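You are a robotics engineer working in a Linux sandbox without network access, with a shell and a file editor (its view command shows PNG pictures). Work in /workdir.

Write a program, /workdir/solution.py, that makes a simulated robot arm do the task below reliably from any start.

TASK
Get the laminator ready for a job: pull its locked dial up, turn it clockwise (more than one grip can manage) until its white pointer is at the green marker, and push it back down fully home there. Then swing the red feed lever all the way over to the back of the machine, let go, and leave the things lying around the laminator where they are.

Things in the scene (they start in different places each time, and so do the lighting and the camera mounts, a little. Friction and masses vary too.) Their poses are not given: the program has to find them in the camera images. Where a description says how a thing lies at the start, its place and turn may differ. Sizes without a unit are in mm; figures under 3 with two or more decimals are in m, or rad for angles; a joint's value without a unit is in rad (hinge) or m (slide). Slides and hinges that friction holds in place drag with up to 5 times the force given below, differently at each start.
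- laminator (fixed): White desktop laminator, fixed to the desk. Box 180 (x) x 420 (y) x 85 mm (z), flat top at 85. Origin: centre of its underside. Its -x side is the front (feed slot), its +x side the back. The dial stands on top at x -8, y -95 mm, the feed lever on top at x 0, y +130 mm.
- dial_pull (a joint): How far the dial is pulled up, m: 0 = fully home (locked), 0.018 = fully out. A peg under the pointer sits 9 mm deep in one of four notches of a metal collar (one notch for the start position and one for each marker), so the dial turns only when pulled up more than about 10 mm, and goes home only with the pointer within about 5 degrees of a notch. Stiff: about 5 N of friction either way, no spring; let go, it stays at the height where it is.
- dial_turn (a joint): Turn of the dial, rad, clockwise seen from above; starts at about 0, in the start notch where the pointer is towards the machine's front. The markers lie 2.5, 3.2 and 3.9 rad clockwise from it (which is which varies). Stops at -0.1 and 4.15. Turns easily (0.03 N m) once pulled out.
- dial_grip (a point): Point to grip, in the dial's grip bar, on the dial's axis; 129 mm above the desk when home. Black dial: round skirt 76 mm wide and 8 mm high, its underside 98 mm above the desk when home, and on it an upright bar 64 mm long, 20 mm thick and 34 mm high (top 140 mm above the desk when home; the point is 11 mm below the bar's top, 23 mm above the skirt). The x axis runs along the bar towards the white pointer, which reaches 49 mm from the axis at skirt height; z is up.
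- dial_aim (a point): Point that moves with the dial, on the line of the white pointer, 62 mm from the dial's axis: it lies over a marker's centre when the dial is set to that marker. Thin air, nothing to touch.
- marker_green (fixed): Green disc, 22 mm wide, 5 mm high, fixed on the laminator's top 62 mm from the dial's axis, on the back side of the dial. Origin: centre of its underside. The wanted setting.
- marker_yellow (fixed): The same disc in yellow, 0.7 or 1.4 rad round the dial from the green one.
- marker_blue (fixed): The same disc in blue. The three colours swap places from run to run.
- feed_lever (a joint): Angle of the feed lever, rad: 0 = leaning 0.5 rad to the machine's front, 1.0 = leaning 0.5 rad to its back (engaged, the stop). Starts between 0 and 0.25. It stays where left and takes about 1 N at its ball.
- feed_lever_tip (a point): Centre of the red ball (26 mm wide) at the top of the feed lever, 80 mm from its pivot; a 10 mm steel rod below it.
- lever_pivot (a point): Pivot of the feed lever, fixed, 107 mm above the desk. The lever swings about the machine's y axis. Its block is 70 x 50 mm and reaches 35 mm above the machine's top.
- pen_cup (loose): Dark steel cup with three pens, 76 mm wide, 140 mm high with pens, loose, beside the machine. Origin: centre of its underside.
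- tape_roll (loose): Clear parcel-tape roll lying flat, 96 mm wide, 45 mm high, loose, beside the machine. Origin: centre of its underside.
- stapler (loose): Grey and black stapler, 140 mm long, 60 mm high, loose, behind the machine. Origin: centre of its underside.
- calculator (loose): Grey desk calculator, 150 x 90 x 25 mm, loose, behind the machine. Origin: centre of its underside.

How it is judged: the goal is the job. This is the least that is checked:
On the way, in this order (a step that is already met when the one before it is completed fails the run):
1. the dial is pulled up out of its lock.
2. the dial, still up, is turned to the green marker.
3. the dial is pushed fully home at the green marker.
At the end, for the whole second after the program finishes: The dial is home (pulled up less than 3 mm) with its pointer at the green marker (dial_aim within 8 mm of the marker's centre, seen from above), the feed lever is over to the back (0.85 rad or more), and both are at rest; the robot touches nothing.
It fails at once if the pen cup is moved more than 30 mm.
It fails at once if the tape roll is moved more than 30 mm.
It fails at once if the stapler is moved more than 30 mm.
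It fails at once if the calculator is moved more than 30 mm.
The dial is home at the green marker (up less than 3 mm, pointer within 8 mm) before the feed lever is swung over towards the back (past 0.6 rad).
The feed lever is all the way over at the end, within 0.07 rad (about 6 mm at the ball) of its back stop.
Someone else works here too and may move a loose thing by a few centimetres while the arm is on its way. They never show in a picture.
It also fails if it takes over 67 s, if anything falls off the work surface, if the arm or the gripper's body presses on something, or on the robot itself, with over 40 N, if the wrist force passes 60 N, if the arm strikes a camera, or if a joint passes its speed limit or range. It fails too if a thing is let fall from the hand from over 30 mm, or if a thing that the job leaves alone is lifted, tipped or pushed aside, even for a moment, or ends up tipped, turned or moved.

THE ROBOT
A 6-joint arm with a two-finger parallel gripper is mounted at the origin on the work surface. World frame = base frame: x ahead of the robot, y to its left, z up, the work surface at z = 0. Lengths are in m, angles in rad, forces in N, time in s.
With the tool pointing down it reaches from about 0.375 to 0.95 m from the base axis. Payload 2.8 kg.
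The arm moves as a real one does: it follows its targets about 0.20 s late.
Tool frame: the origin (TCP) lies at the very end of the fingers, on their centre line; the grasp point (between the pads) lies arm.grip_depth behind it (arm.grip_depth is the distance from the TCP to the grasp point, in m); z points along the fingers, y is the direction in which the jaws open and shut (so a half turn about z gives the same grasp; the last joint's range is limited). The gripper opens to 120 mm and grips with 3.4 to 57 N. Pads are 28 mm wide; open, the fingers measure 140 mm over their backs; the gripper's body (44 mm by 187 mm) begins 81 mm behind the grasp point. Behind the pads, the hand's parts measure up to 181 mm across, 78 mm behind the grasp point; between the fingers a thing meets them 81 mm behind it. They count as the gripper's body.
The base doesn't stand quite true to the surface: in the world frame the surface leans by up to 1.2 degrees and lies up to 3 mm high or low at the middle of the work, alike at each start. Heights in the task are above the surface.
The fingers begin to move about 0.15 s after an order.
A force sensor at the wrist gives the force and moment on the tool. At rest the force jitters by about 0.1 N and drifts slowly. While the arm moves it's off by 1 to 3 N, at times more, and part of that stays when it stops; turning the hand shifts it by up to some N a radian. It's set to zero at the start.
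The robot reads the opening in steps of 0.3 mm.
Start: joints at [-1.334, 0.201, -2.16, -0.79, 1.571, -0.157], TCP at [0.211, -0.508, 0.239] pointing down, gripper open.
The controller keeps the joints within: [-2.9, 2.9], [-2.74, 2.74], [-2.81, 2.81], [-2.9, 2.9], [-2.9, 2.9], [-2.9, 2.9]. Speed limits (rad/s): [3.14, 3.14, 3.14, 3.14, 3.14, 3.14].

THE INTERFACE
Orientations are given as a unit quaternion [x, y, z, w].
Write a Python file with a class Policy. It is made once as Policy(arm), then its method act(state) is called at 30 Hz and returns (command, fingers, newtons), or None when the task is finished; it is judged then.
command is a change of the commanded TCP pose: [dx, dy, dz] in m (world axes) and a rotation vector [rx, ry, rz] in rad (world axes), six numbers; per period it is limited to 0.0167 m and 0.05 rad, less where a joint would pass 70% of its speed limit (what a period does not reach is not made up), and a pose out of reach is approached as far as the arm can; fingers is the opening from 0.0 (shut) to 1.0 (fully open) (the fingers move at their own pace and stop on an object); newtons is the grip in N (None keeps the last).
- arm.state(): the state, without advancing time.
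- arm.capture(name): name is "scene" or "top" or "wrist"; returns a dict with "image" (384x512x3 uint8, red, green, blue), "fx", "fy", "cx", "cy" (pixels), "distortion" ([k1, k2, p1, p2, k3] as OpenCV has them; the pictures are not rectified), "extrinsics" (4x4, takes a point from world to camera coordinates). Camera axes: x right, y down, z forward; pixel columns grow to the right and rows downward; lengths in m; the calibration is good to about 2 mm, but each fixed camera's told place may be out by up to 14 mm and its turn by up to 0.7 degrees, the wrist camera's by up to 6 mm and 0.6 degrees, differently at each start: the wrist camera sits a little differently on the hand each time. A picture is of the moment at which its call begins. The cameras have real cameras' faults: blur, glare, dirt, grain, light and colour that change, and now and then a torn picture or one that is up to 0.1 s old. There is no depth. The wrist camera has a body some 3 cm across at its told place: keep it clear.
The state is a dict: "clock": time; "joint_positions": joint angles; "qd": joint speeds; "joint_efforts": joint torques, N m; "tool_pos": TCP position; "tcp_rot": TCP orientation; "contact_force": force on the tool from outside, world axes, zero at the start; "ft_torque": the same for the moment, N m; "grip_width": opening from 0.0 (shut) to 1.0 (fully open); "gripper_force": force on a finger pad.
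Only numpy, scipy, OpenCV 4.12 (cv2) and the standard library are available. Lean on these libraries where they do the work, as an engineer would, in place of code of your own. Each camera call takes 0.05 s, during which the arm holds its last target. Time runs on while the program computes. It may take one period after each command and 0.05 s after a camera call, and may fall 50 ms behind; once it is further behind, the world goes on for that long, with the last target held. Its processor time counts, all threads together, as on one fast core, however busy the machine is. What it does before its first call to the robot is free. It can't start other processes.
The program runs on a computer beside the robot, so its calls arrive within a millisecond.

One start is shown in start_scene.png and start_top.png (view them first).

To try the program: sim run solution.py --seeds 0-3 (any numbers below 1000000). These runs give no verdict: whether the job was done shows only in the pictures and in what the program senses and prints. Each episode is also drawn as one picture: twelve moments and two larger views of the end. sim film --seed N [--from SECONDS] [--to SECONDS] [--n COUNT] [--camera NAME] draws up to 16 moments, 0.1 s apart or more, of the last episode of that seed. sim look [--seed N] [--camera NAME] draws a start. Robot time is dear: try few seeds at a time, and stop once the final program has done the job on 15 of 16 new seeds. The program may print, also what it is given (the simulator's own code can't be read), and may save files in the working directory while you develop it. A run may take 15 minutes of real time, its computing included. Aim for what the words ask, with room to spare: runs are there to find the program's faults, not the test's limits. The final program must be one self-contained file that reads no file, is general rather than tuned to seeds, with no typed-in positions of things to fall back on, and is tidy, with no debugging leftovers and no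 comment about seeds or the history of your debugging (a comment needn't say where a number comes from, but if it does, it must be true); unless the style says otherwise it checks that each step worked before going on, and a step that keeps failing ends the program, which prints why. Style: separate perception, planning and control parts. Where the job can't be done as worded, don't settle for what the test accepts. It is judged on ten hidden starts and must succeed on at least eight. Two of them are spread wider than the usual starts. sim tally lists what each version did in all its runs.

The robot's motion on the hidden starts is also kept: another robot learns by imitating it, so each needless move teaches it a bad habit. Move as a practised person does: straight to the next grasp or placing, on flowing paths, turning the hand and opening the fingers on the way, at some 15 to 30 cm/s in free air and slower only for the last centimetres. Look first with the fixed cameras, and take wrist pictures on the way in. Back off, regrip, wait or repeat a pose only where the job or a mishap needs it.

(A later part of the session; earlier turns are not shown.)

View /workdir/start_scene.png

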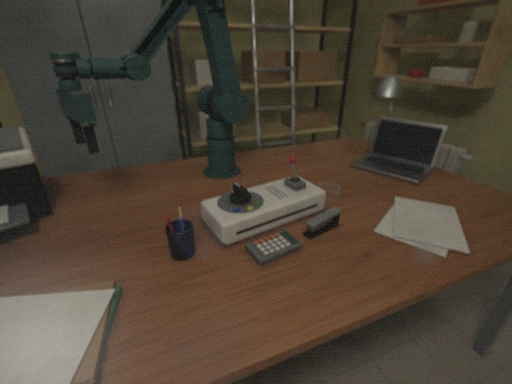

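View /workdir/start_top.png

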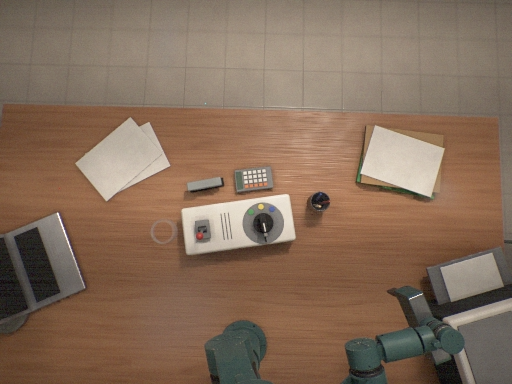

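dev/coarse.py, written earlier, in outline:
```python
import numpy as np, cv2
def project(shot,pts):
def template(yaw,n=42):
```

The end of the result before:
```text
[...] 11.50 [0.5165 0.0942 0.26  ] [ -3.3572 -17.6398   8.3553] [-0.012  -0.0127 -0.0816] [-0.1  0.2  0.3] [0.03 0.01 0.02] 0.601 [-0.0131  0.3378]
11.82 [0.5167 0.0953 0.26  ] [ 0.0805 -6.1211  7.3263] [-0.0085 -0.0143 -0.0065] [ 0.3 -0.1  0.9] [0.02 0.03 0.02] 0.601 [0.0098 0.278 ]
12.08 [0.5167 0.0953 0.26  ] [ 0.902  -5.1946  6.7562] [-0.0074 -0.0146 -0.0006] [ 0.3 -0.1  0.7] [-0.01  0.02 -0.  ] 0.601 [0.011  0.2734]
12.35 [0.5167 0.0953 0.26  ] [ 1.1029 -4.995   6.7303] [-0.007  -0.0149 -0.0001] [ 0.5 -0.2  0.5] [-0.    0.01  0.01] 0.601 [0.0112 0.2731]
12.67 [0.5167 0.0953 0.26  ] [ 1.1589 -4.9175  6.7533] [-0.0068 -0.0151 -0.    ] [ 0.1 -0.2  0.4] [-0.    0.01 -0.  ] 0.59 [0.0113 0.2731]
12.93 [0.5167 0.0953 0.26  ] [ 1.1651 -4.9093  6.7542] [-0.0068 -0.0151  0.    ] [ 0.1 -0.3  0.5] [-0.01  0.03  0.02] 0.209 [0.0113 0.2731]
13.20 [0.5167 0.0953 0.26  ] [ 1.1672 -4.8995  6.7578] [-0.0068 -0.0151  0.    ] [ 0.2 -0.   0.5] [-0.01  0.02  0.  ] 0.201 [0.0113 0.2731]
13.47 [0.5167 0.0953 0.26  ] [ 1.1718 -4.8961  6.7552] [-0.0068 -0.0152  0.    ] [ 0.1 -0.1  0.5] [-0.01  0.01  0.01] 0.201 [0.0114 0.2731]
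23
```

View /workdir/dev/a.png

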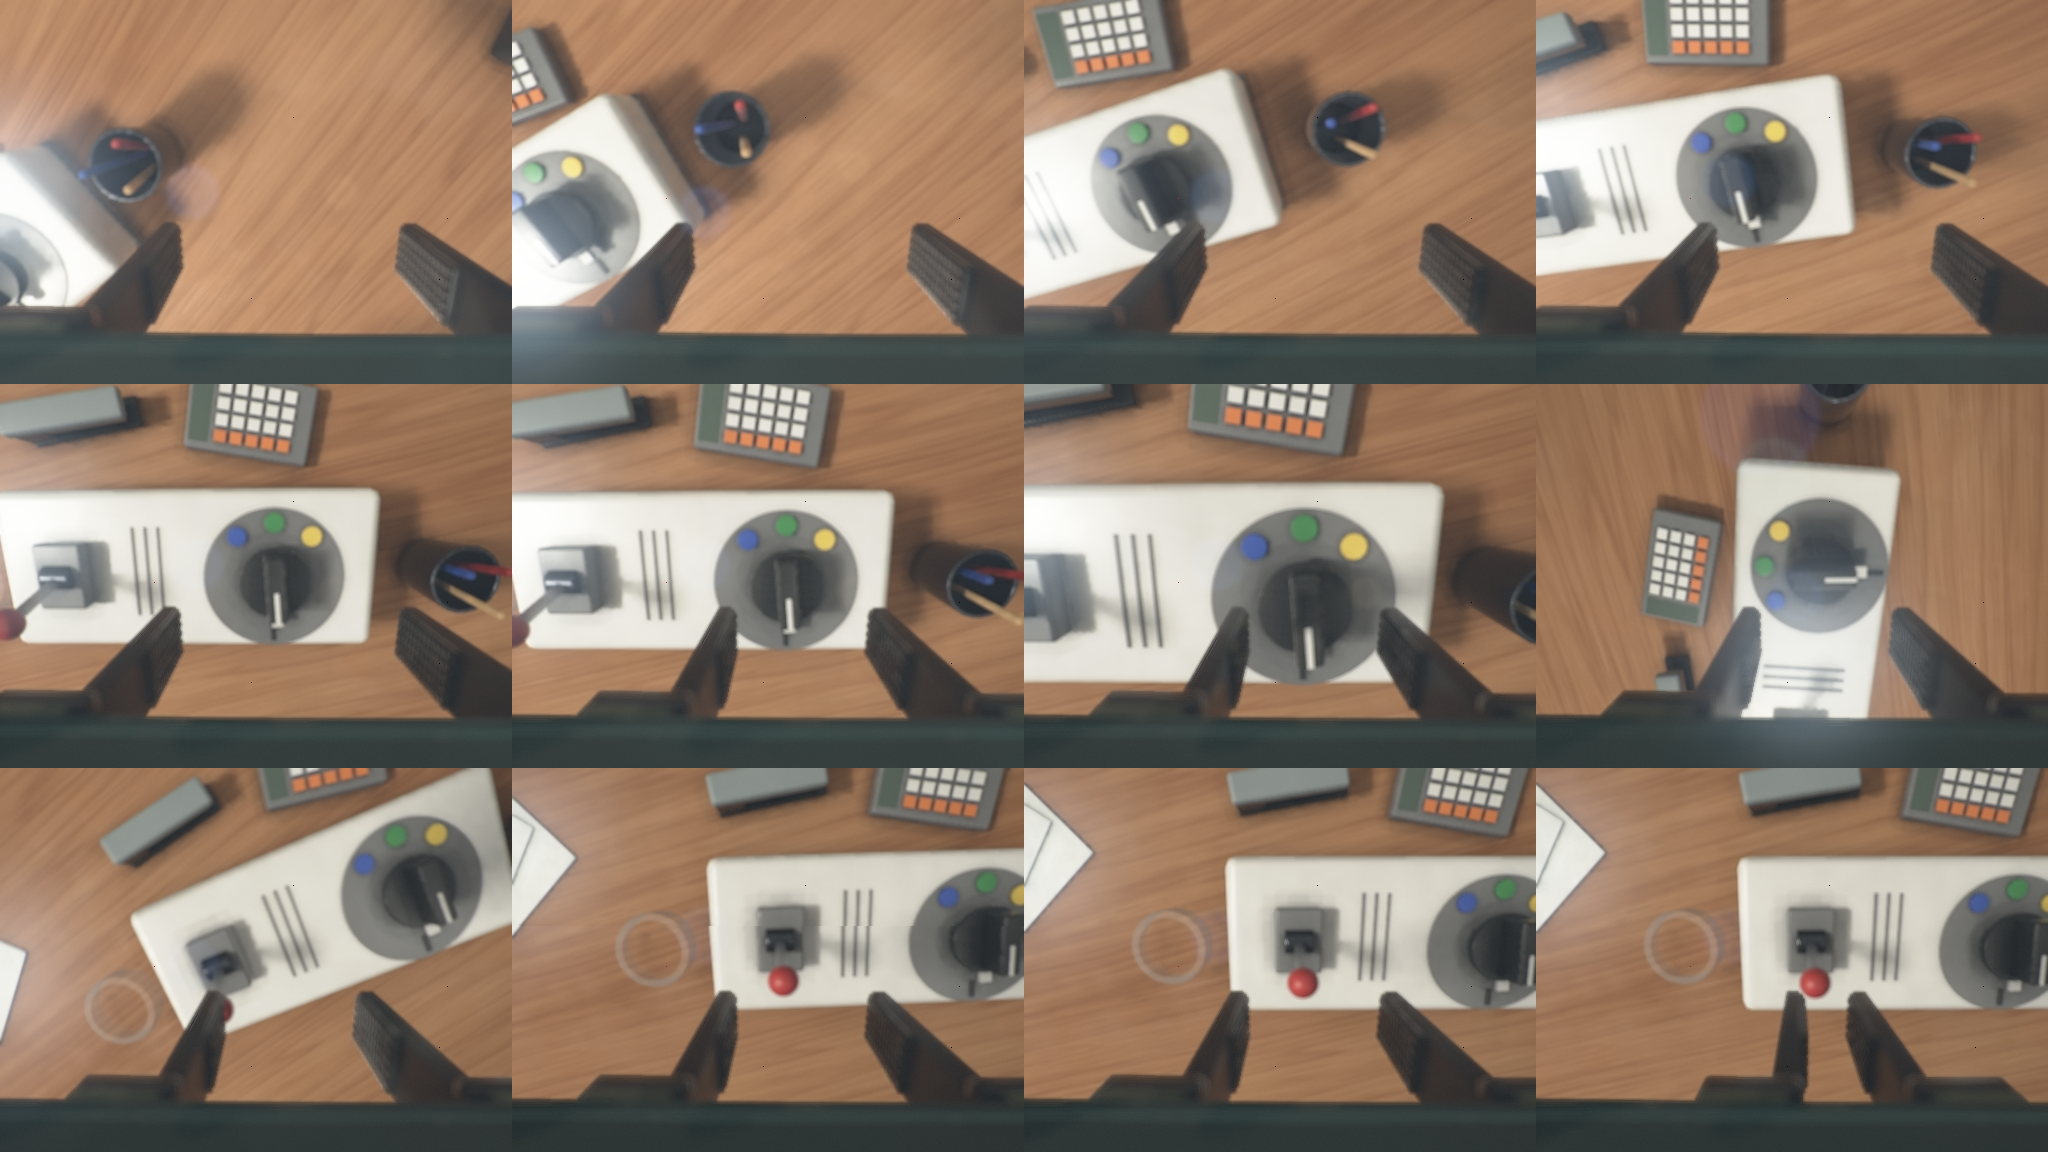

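```bash
cd /workdir; cat > dev/v4.py <<'E'
import pickle,cv2,numpy as np,sys
sys.path.insert(0,'dev');from coarse import *
from scipy.spatial.transform import Rotation as R
out=[]
for k,i in ((0,0),(1,0),(1,21)):
    log,shots,est=pickle.load(open(f'dev/p1_{k}.pkl','rb'))
    s=[s for s in shots if s['name']=='wrist'][i];st=s['state']
    im=cv2.resize(s['image'][200:350,60:512],None,fx=4,fy=4,interpolation=cv2.INTER_CUBIC)
    im=(255*(im/255.)**.6).astype(np.uint8)
    w=st['grip_width']*.06
    P=np.array([[x,sy*w,z] for x in(-.014,.014) for sy in(-1,1) for z in(0,-.023,-.05)])
    uv=project(s,R.from_quat(st['tcp_rot']).apply(P)+st['tool_pos'])
    for u in uv: cv2.circle(im,tuple(((u-[60,200]+.5)*4).astype(int)),4,(0,255,0),-1)
    out.append(im)
cv2.imwrite('dev/a.png',np.vstack(out)[...,::-1])
out=[]
for k,i in ((0,10),(1,10),(1,21)):
    log,shots,est=pickle.load(open(f'dev/p1_{k}.pkl','rb'))
    s=[s for s in shots if s['name']=='wrist'][i]
    X,Y=np.meshgrid(np.arange(.12,-.12,-.0004),np.arange(.24,-.24,-.0004),indexing='ij')
    P=R.from_euler('z',est[3]).apply(np.stack([X,Y,0*X+.085],-1).reshape(-1,3))+[est[1],est[2],0]
    out.append(cv2.remap(s['image'],project(s,P).reshape(*X.shape,2).astype(np.float32),None,cv2.INTER_CUBIC))
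cv2.imwrite('dev/b.png',np.vstack(out)[...,::-1])
E
python3 dev/v4.py
```

View /workdir/dev/a.png

View /workdir/dev/b.png

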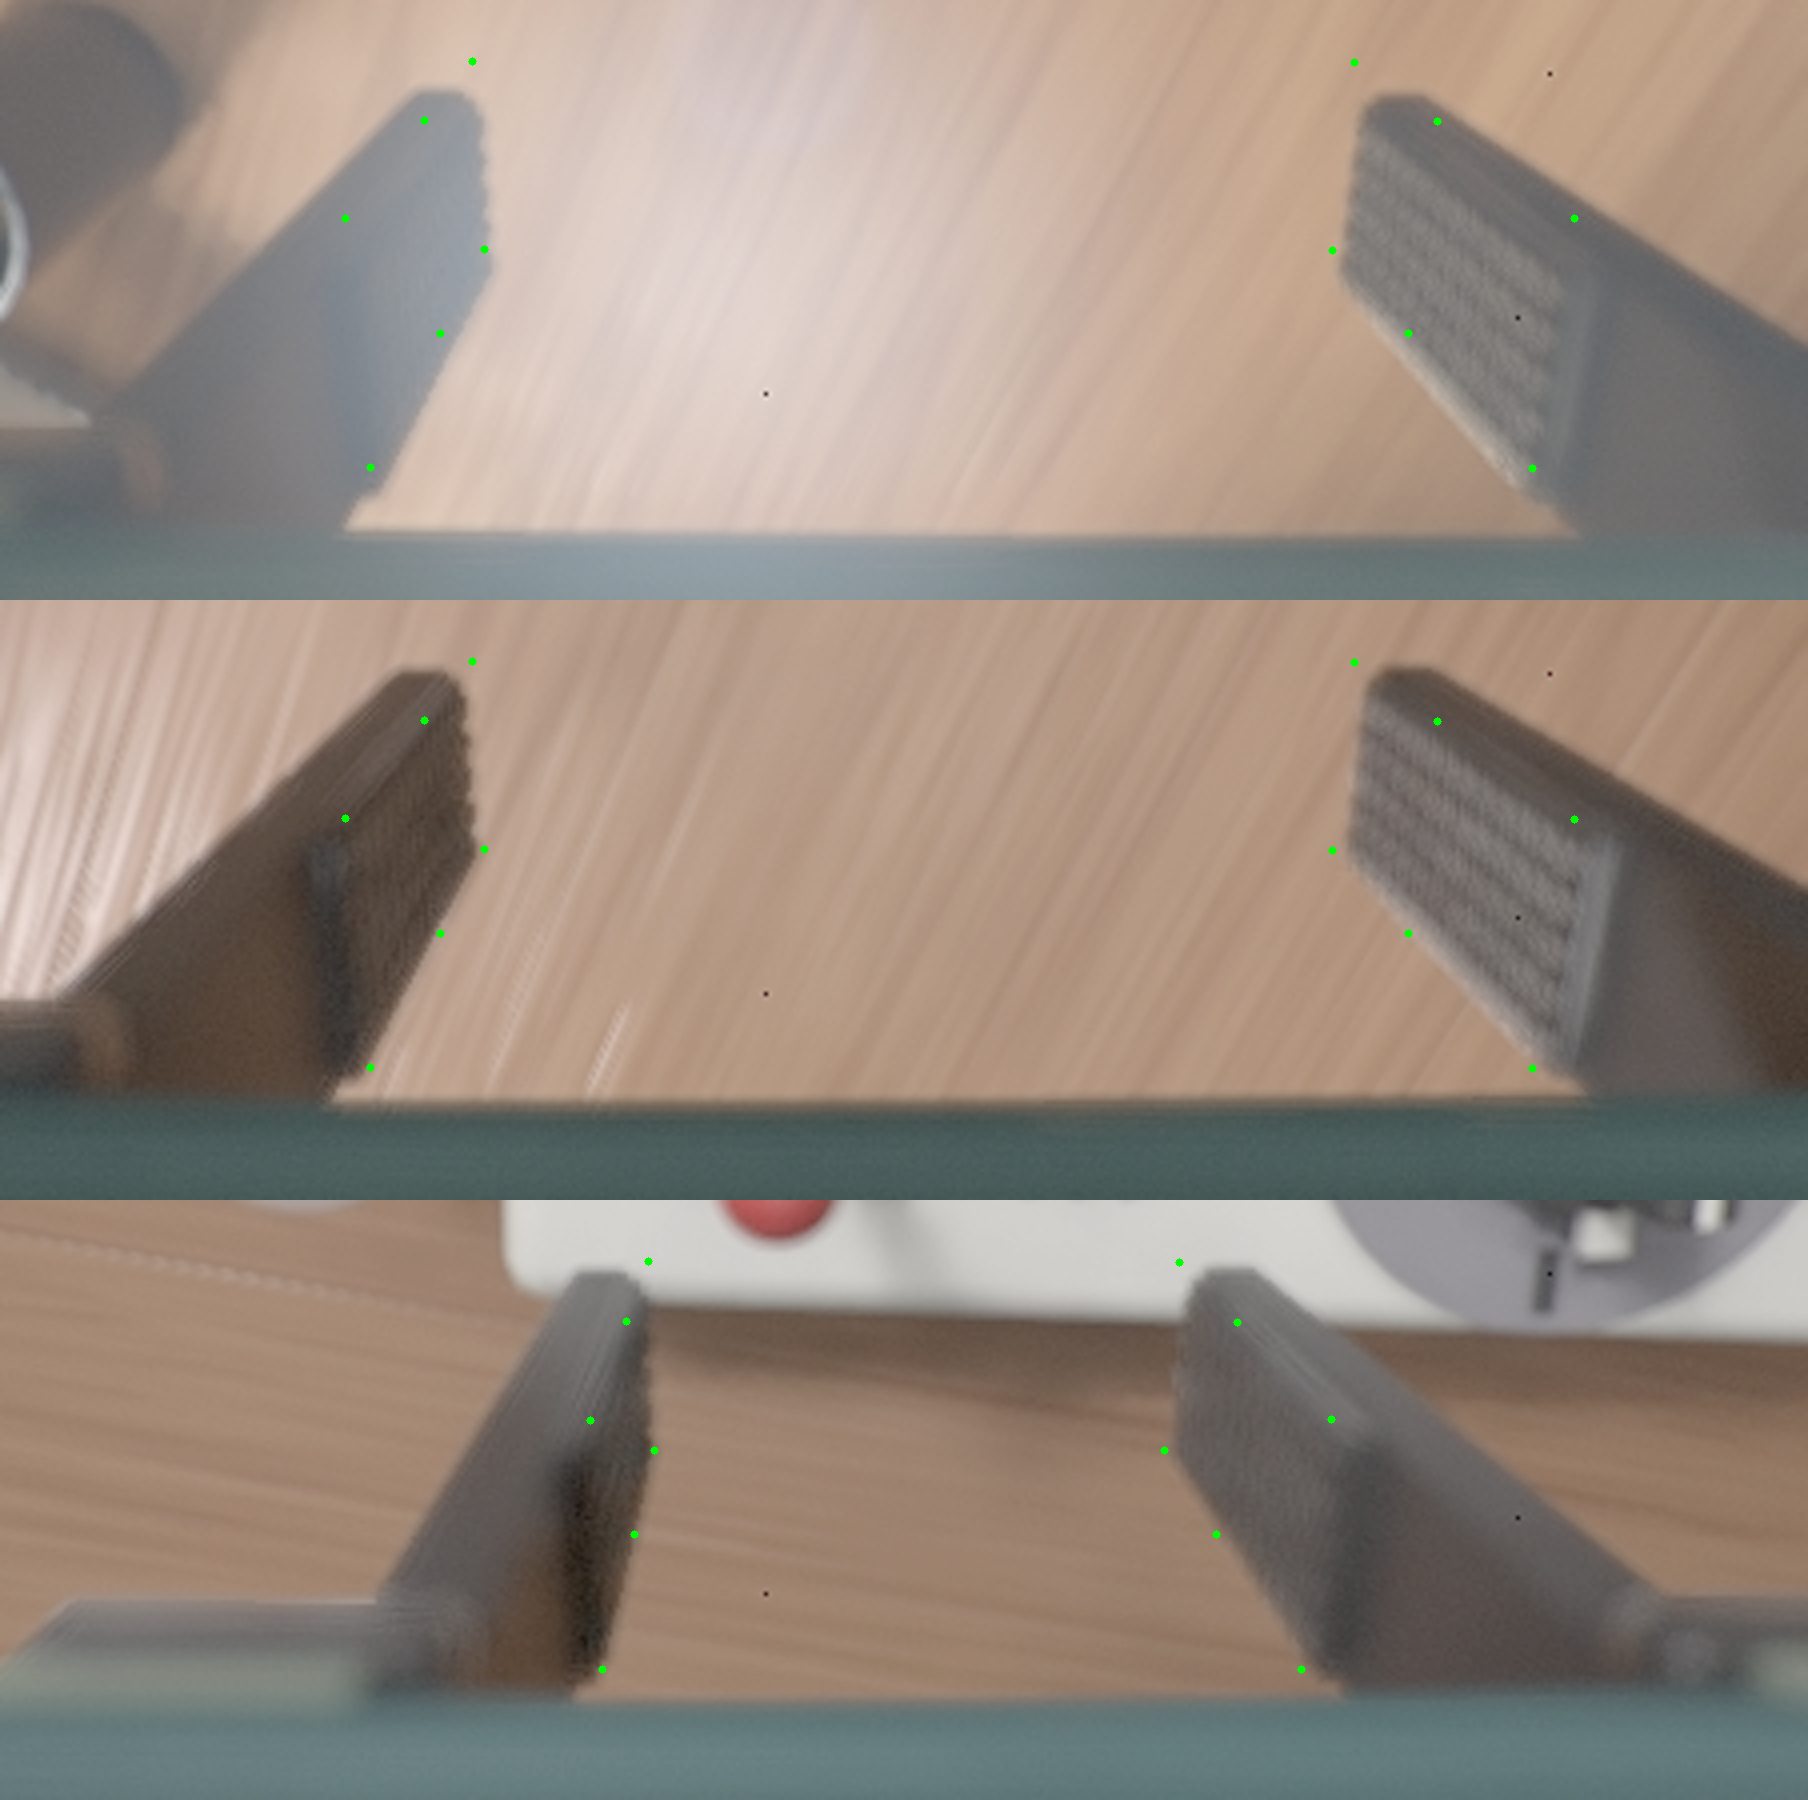

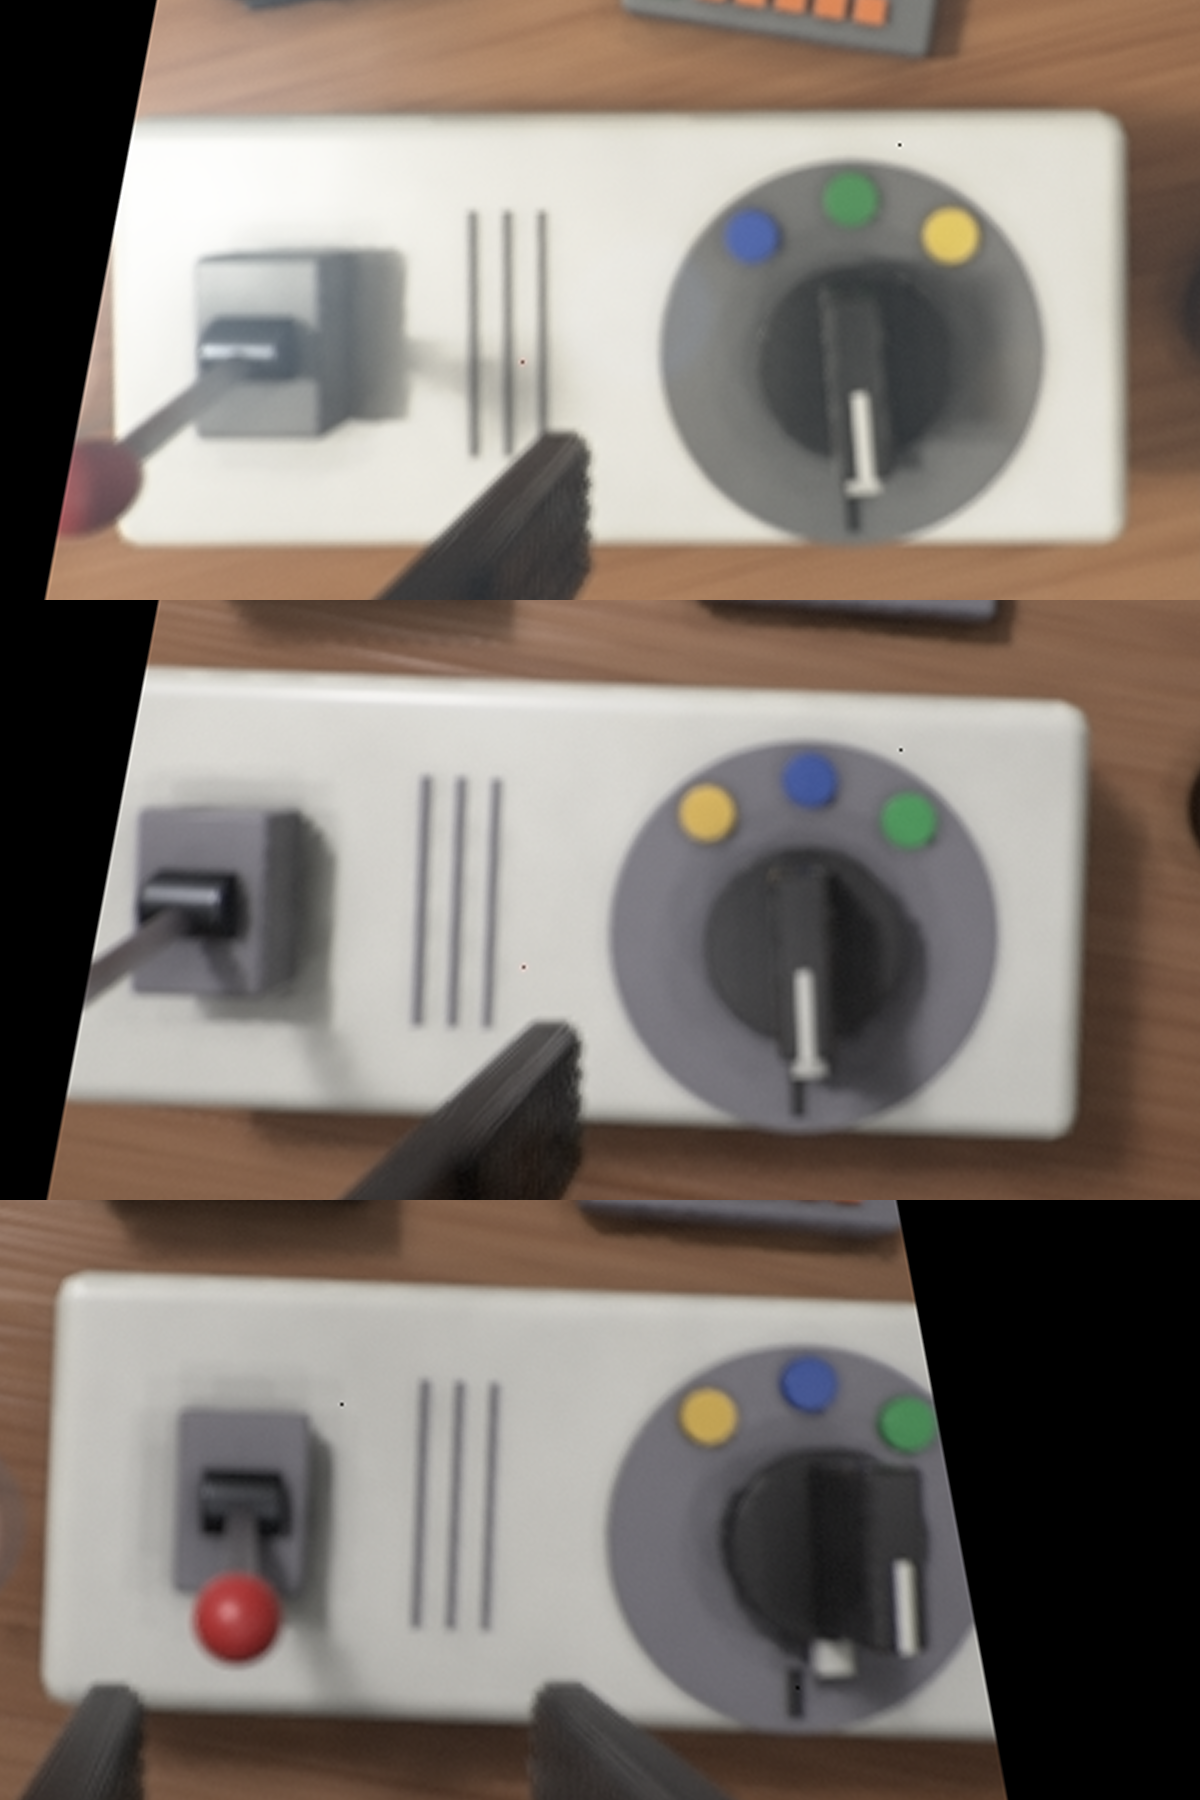

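```bash
cd /workdir; cat > dev/ba.py <<'E'
import pickle,cv2,numpy as np,sys
sys.path.insert(0,'dev');from coarse import project
from scipy.spatial.transform import Rotation as R
from scipy.optimize import least_squares
from scipy.ndimage import map_coordinates, gaussian_filter1d
np.set_printoptions(precision=4,suppress=True,linewidth=200)
def H(p,rv):
    T=np.eye(4);T[:3,:3]=R.from_rotvec(rv).as_matrix();T[:3,3]=p;return T
def ap(T,p):return p@T[:3,:3].T+T[:3,3]
def model(g):
    # frame: dial axis, top plane. g: plate r, 3 marker angles, marker r, vent y0, pitch, tick y
    P=[];N=[];K=[]
    a=np.linspace(0,2*np.pi,60,endpoint=False);a=a[abs(a-np.pi)>.5];n=np.c_[np.cos(a),np.sin(a),0*a]
    P+=[n*g[0]+[0,0,.0005]];N+=[n];K+=[0]*len(a)
    a=np.linspace(0,2*np.pi,12,endpoint=False);n=np.c_[np.cos(a),np.sin(a),0*a]
    for i in range(3):
        P+=[n*g[4]+[.062*np.cos(g[1+i]),.062*np.sin(g[1+i]),.004]];N+=[n];K+=[1]*12
    x=np.linspace(-.035,.05,10)
    for i in(-1,0,1):
        P+=[np.c_[x,0*x+g[5]+i*g[6],0*x+.0005]];N+=[np.tile([0,1,0],(10,1))];K+=[2]*10
    return np.vstack(P),np.vstack(N),np.array(K)
def search(s,P,N,K,reach):
    uv=project(s,P);n=project(s,P+N*1e-3)-uv;t3=np.cross(N,[0,0,1]);t=project(s,P+t3*1e-3)-uv
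    nn=np.c_[-t[:,1],t[:,0]];nn/=np.linalg.norm(nn,axis=1)[:,None];nn*=np.sign((nn*n).sum(1))[:,None]
    d=np.arange(-reach-4,reach+4.01,.5);q=(uv[:,None]+nn[:,None]*d[:,None]).astype(np.float32)
    c=cv2.remap(s['image'].astype(np.float32),q,None,cv2.INTER_LINEAR)
    g=c.mean(2);ch=np.linalg.norm(c-g[...,None],axis=2)
    r=np.where(K[:,None]==0,gaussian_filter1d(g,2,order=1),np.where(K[:,None]==1,-gaussian_filter1d(ch,2,order=1),gaussian_filter1d(g,3,order=2)*4))
    i=r[:,8:-8].argmax(1)+8;k=np.arange(len(i));a,b,c=r[k,i-1],r[k,i],r[k,i+1]
    off=d[i]+.25*(a-c)/np.minimum(a-2*b+c,-1e-6)
    ok=(b>1.5)&(b>=a)&(b>=c)&(uv[:,0]>8)&(uv[:,0]<504)&(uv[:,1]>8)&(uv[:,1]<325)
    return uv+nn*off[:,None],nn,ok
def solve(k,idx,init):
    log,shots,est=pickle.load(open(f'dev/p1_{k}.pkl','rb'));w=[s for s in shots if s['name']=='wrist'];w=[w[i] for i in idx]
    M=R.from_euler('z',est[3]);d=np.array([est[1],est[2],.085])+M.apply([-.008+init[0],-.095+init[1],0])
    x=np.r_[d,0,0,est[3]+init[2],np.zeros(6),.077,.7,0,-.7,.011,.138,.014]
    def cam(s,x):return dict(s,extrinsics=H(x[6:9],x[9:12])@s['extrinsics']@H(x[:3],x[3:6]))
    for it,reach in enumerate((12,8,6,4,3,3)):
        P,N,K=model(x[12:]);obs=[search(cam(s,x),P,N,K,reach) for s in w]
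        if it<2:obs=[(u,n,ok&(K<2)) for u,n,ok in obs]
        x0=x.copy()
        def res(x):
            P,_,_=model(x[12:]);return np.concatenate([((project(cam(s,x),P)-u)*n).sum(1)[ok] for s,(u,n,ok) in zip(w,obs)]+[x[6:9]/.01,x[9:12]/.02,(x[12:]-x0[12:])/(.0001 if it<3 else .1)])
        r=least_squares(res,x,loss='cauchy',f_scale=1 if it<3 else .4,x_scale=.01);x=r.x
    sd=np.sqrt(np.diag(np.linalg.inv(r.jac.T@r.jac)))*.4
    print('pose',x[:6],'mount',x[6:12],'geo',x[12:],'med res',np.median(abs(r.fun)));print(' sd',sd)
    P,_,_=model(x[12:]);print([ (int(ok.sum()),round(float(np.median(abs(((project(cam(s,x),P)-u)*n).sum(1)[ok]))),2)) for s,(u,n,ok) in zip(w,obs)])
    return x
if __name__=='__main__':
    X=[solve(0,[10,15,16,21,22],(0,-.005,0)),solve(1,[10,15,16,21,22],(-.006,.013,-.035))]
    pickle.dump(X,open('dev/X.pkl','wb'))
E
python3 dev/ba.py
```

```text
pose [ 0.4703 -0.1294  0.0804 -0.0088 -0.0048 -0.2452] mount [ 0.0037  0.0037  0.0005 -0.0038 -0.0058  0.0116] geo [ 0.0777  0.7014  0.0032 -0.6973  0.0105  0.1389  0.014 ] med res 0.11525742146480092
 sd [0.0001 0.0001 0.0042 0.0017 0.0026 0.0016 0.0003 0.001  0.0041 0.0012 0.0007 0.0005 0.0001 0.0023 0.0024 0.0028 0.     0.0001 0.    ]
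[(117, 0.12), (107, 0.12), (117, 0.12), (85, 0.1), (85, 0.1)]
pose [ 0.5555 -0.0731  0.0837 -0.0108 -0.0008  0.1435] mount [ 0.0036 -0.0006 -0.0002 -0.0054 -0.0126  0.0034] geo [ 0.0779  0.699  -0.0005 -0.6976  0.0106  0.1392  0.014 ] med res 0.13332715268071493
 sd [0.0001 0.0001 0.004  0.0015 0.0026 0.0016 0.0002 0.001  0.0039 0.0012 0.0007 0.0005 0.0001 0.0022 0.0023 0.0026 0.     0.0001 0.    ]
[(117, 0.14), (113, 0.14), (114, 0.15), (98, 0.11), (98, 0.12)]
```

```bash
cd /workdir; cat > dev/fing.py <<'E'
from ba import *
X=pickle.load(open('dev/X.pkl','rb'))
def outline(w,g):
    segs=[((g[0],w+.003,-.001),(g[0],w+.006,-.001),(1,0,0),3),
          ((.014,w+g[1],-.008),(.014,w+g[2],-.055),(0,1,0),12),
          ((.007,w+g[3],0),(-.010,w+g[3],0),(0,-1,0),7),
          ((g[4],w,-.005),(g[5],w,-.042),(-1,0,0),9)]
    P=[];T=[];N=[]
    for s in(1,-1):
        m=np.array([1,s,1])
        for a,b,n,c in segs:
            P+=[np.linspace(a,b,c)*m];T+=[np.tile((np.array(b)-a)*m,(c,1))];N+=[np.tile(n*m,(c,1))]
    P+=[np.linspace((g[6],-w+.008,-.0925),(g[6],w-.012,-.0925),10)];T+=[np.tile([0,1,0],(10,1))];N+=[np.tile([1,0,0],(10,1))]
    T=np.vstack(T);return np.vstack(P),T/np.linalg.norm(T,axis=1)[:,None],np.vstack(N)
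def srch(s,P,T,N,reach):
    uv=project(s,P);n=project(s,P+N*1e-3)-uv;t=project(s,P+T*1e-3)-uv
    nn=np.c_[-t[:,1],t[:,0]];nn/=np.linalg.norm(nn,axis=1)[:,None];nn*=np.sign((nn*n).sum(1))[:,None]
    d=np.arange(-reach-4,reach+4.01,.5);q=(uv[:,None]+nn[:,None]*d[:,None]).astype(np.float32)
    g=cv2.remap(cv2.GaussianBlur(s['image'][...,0].astype(np.float32),(0,0),1),q,None,cv2.INTER_LINEAR)
    r=gaussian_filter1d(g,1.5,order=1)
    i=r[:,8:-8].argmax(1)+8;k=np.arange(len(i));a,b,c=r[k,i-1],r[k,i],r[k,i+1]
    off=d[i]+.25*(a-c)/np.minimum(a-2*b+c,-1e-6)
    return uv+nn*off[:,None],nn,(b>1)&(b>=a)&(b>=c)
S=[]
for k in(0,1):
    log,shots,est=pickle.load(open(f'dev/p1_{k}.pkl','rb'));w=[s for s in shots if s['name']=='wrist']
    for i in(0,1,2,3,21,22):
        s=w[i];st=s['state'];S.append((k,dict(s,extrinsics=s['extrinsics']@H(st['tool_pos'],R.from_quat(st['tcp_rot']).as_rotvec())),min(st['grip_width'],1)*.06))
x=np.r_[X[0][6:12],X[1][6:12],.014,.008,.009,0,-.014,-.014,.011]
def cam(k,s):return dict(s,extrinsics=H(x[6*k:6*k+3],x[6*k+3:6*k+6])@s['extrinsics'])
for reach in(10,6,4,3):
    obs=[srch(cam(k,s),*outline(w,x[12:]),reach) for k,s,w in S]
    def res(z):
        global x;x=z
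        o=[((project(cam(k,s),outline(w,z[12:])[0])-u)*n).sum(1)[ok]*.5 for (k,s,w),(u,n,ok) in zip(S,obs)]
        for k in(0,1):
            d=z[6*k:6*k+6]-X[k][6:12];d[1]+=d[2]*.245
            o.append(d/[.0003,.0003,.003,.0012,.0008,.001])
        return np.concatenate(o)
    r=least_squares(res,x,loss='soft_l1',f_scale=.5,x_scale=.01);x=r.x
print(x[:6],X[0][6:12]);print(x[6:12],X[1][6:12]);print(x[12:],np.median(abs(r.fun))*2)
out=[]
for j in(0,6,10):
    k,s,w=S[j];im=cv2.resize(s['image'][200:350,60:512],None,fx=4,fy=4,interpolation=cv2.INTER_CUBIC)
    for u in project(cam(k,s),outline(w,x[12:])[0]): cv2.circle(im,tuple(((u-[60,200]+.5)*4).astype(int)),3,(0,255,0),-1)
    out.append(im)
cv2.imwrite('dev/a.png',np.vstack(out)[...,::-1])
E
PYTHONPATH=dev python3 dev/fing.py
cat > dev/lag.py <<'E'
import pickle,numpy as np
log,shots,est=pickle.load(open('dev/p1_0.pkl','rb'))
for st,p,q,f in log[128:160]: print('%.3f'%st['clock'],'%.1f %.1f'%(p[2]*1e3+6.76,st['tool_pos'][2]*1e3),f,'%.3f'%st['grip_width'])
for st,p,q,f in log[:20]: print('%.3f'%st['clock'],(st['tool_pos']*1e3).round(1),(p*1e3).round(1))
E
python3 dev/lag.py
```

View /workdir/dev/a.png

```text
4.967 248.0 255.1 0.6 0.704
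5.000 245.3 254.2 0.6 0.651
5.033 242.3 253.8 0.6 0.626
5.067 238.9 254.0 0.6 0.613
5.100 235.3 254.1 0.6 0.607
5.133 231.4 252.9 0.6 0.603
5.167 227.3 250.5 0.6 0.601
5.200 223.0 247.4 0.6 0.601
5.283 218.7 238.8 0.6 0.601
5.317 214.3 235.3 0.6 0.601
5.350 209.8 232.4 0.6 0.601
5.383 205.5 230.1 0.6 0.601
5.417 201.2 227.6 0.6 0.601
5.450 197.1 224.5 0.6 0.601
5.483 193.2 220.8 0.6 0.601
5.517 189.6 216.8 0.6 0.601
5.600 186.3 206.4 0.6 0.601
5.633 183.2 202.3 0.6 0.601
5.667 180.6 199.0 0.6 0.601
5.700 178.3 196.5 0.6 0.601
5.733 176.3 194.1 0.6 0.601
5.767 174.8 191.4 0.6 0.601
5.800 173.6 188.5 0.6 0.601
5.833 172.7 185.6 0.6 0.601
5.917 172.2 179.4 0.6 0.601
5.950 171.9 177.5 0.6 0.601
5.983 171.8 176.1 0.6 0.601
6.017 171.8 175.2 0.6 0.601
6.050 171.8 174.4 0.6 0.601
6.083 171.8 173.8 0.6 0.601
6.117 171.8 173.3 0.6 0.601
6.150 171.8 172.9 0.6 0.601
0.000 [ 209.9 -503.   231.7] [ 209.9 -503.   231.7]
0.183 [ 209.9 -502.9  231.6] [ 209.9 -503.   231.8]
0.217 [ 209.9 -503.2  232. ] [ 210.  -502.9  231.8]
0.250 [ 210.  -503.5  232.4] [ 210.1 -502.7  231.8]
0.283 [ 210.  -503.4  232.3] [ 210.3 -502.4  231.8]
0.317 [ 209.9 -503.1  231.9] [ 210.6 -502.   231.8]
0.350 [ 209.9 -503.   231.8] [ 211.  -501.4  231.8]
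0.383 [ 209.9 -503.3  232.1] [ 211.5 -500.7  231.9]
0.417 [ 210.  -503.4  232.3] [ 212.2 -499.8  231.9]
0.450 [ 210.  -503.3  232.2] [ 213.  -498.7  232. ]
0.533 [ 209.9 -503.2  232.1] [ 213.9 -497.3  232. ]
0.567 [ 210.1 -503.2  232.6] [ 215.1 -495.8  232.1]
0.600 [ 210.6 -503.2  233.3] [ 216.4 -494.   232.2]
0.633 [ 211.2 -503.1  234.2] [ 217.8 -492.   232.3]
0.667 [ 212.  -503.2  235.3] [ 219.5 -489.7  232.4]
0.700 [ 213.1 -503.3  236.6] [ 221.3 -487.1  232.5]
0.733 [ 214.3 -503.   237.9] [ 223.3 -484.3  232.7]
0.767 [ 215.5 -501.9  238.7] [ 225.5 -481.3  232.8]
0.800 [ 216.9 -500.   238.8] [ 227.9 -477.9  233. ]
0.833 [ 218.3 -497.8  238.7] [ 230.5 -474.3  233.1]
Traceback (most recent call last):
  File "/workdir/dev/fing.py", line 1, in <module>
    from ba import *
  File "/workdir/dev/ba.py", line 1, in <module>
    import pickle,cv2,numpy as np,sys
ModuleNotFoundError: No module named 'cv2'
```

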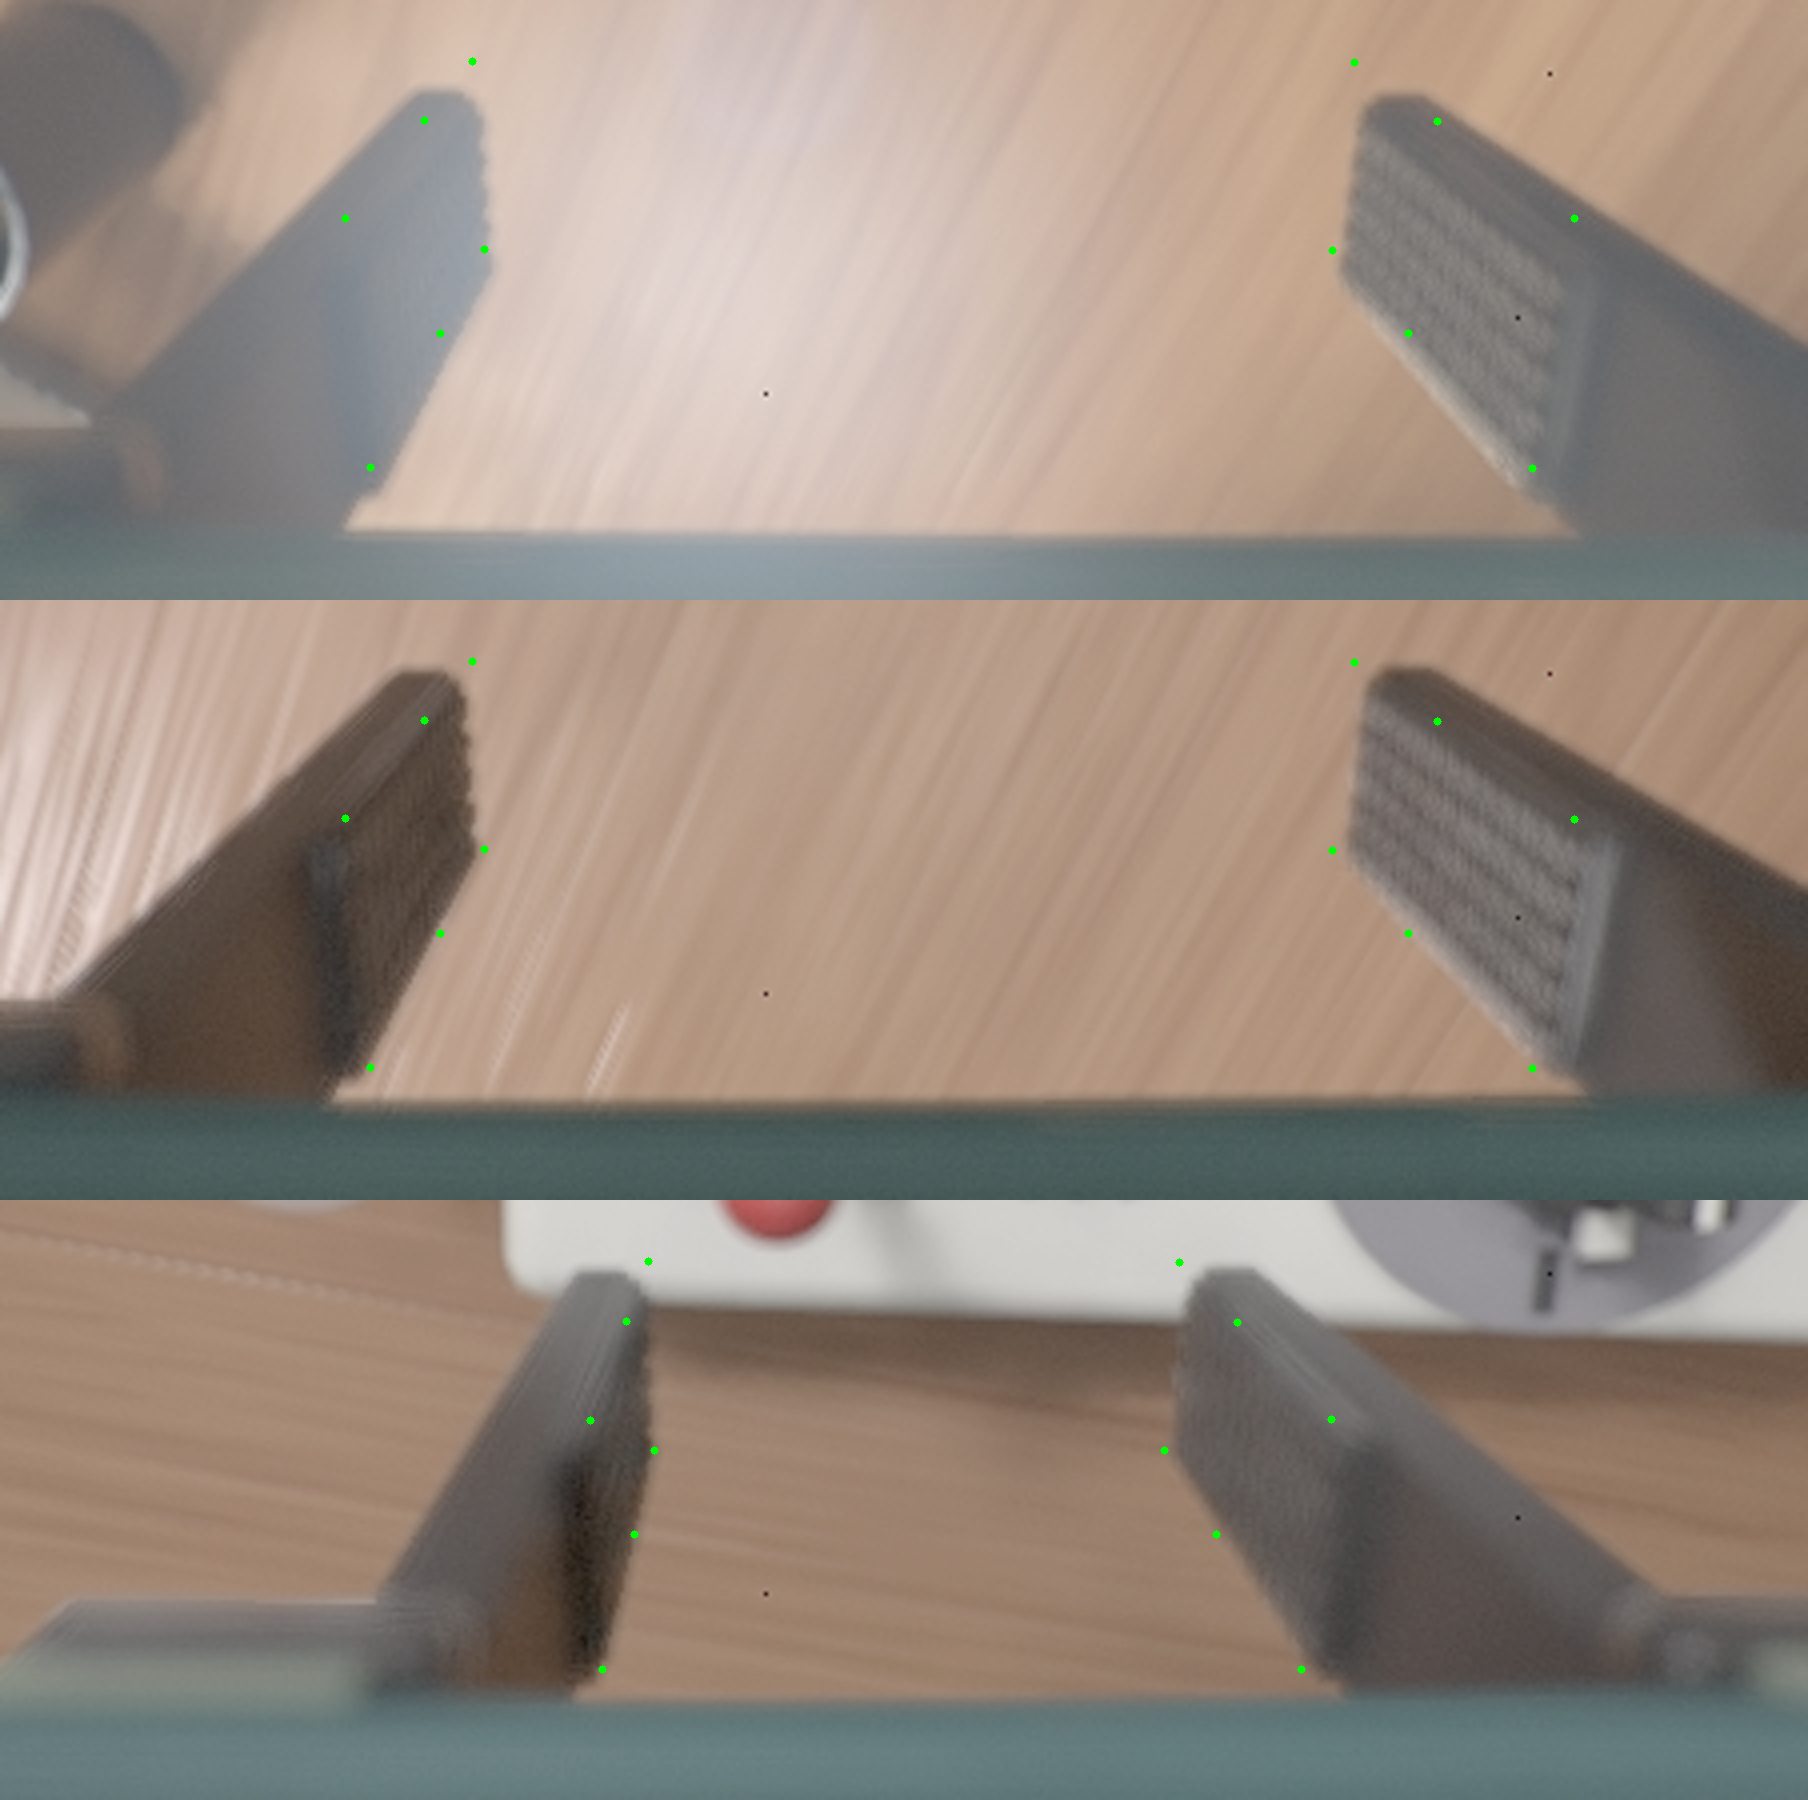

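```bash
cd /workdir; python3 dev/fing.py
```

View /workdir/dev/a.png

```text
[ 0.0022  0.0049 -0.0015 -0.0036 -0.0058  0.006 ] [ 0.0037  0.0037  0.0005 -0.0038 -0.0058  0.0116]
[ 0.0023  0.0008 -0.0057 -0.006  -0.0126 -0.0018] [ 0.0036 -0.0006 -0.0002 -0.0054 -0.0126  0.0034]
[ 0.0158  0.01    0.0113 -0.0006 -0.0121 -0.0113  0.0184] 0.26655004847251357
```

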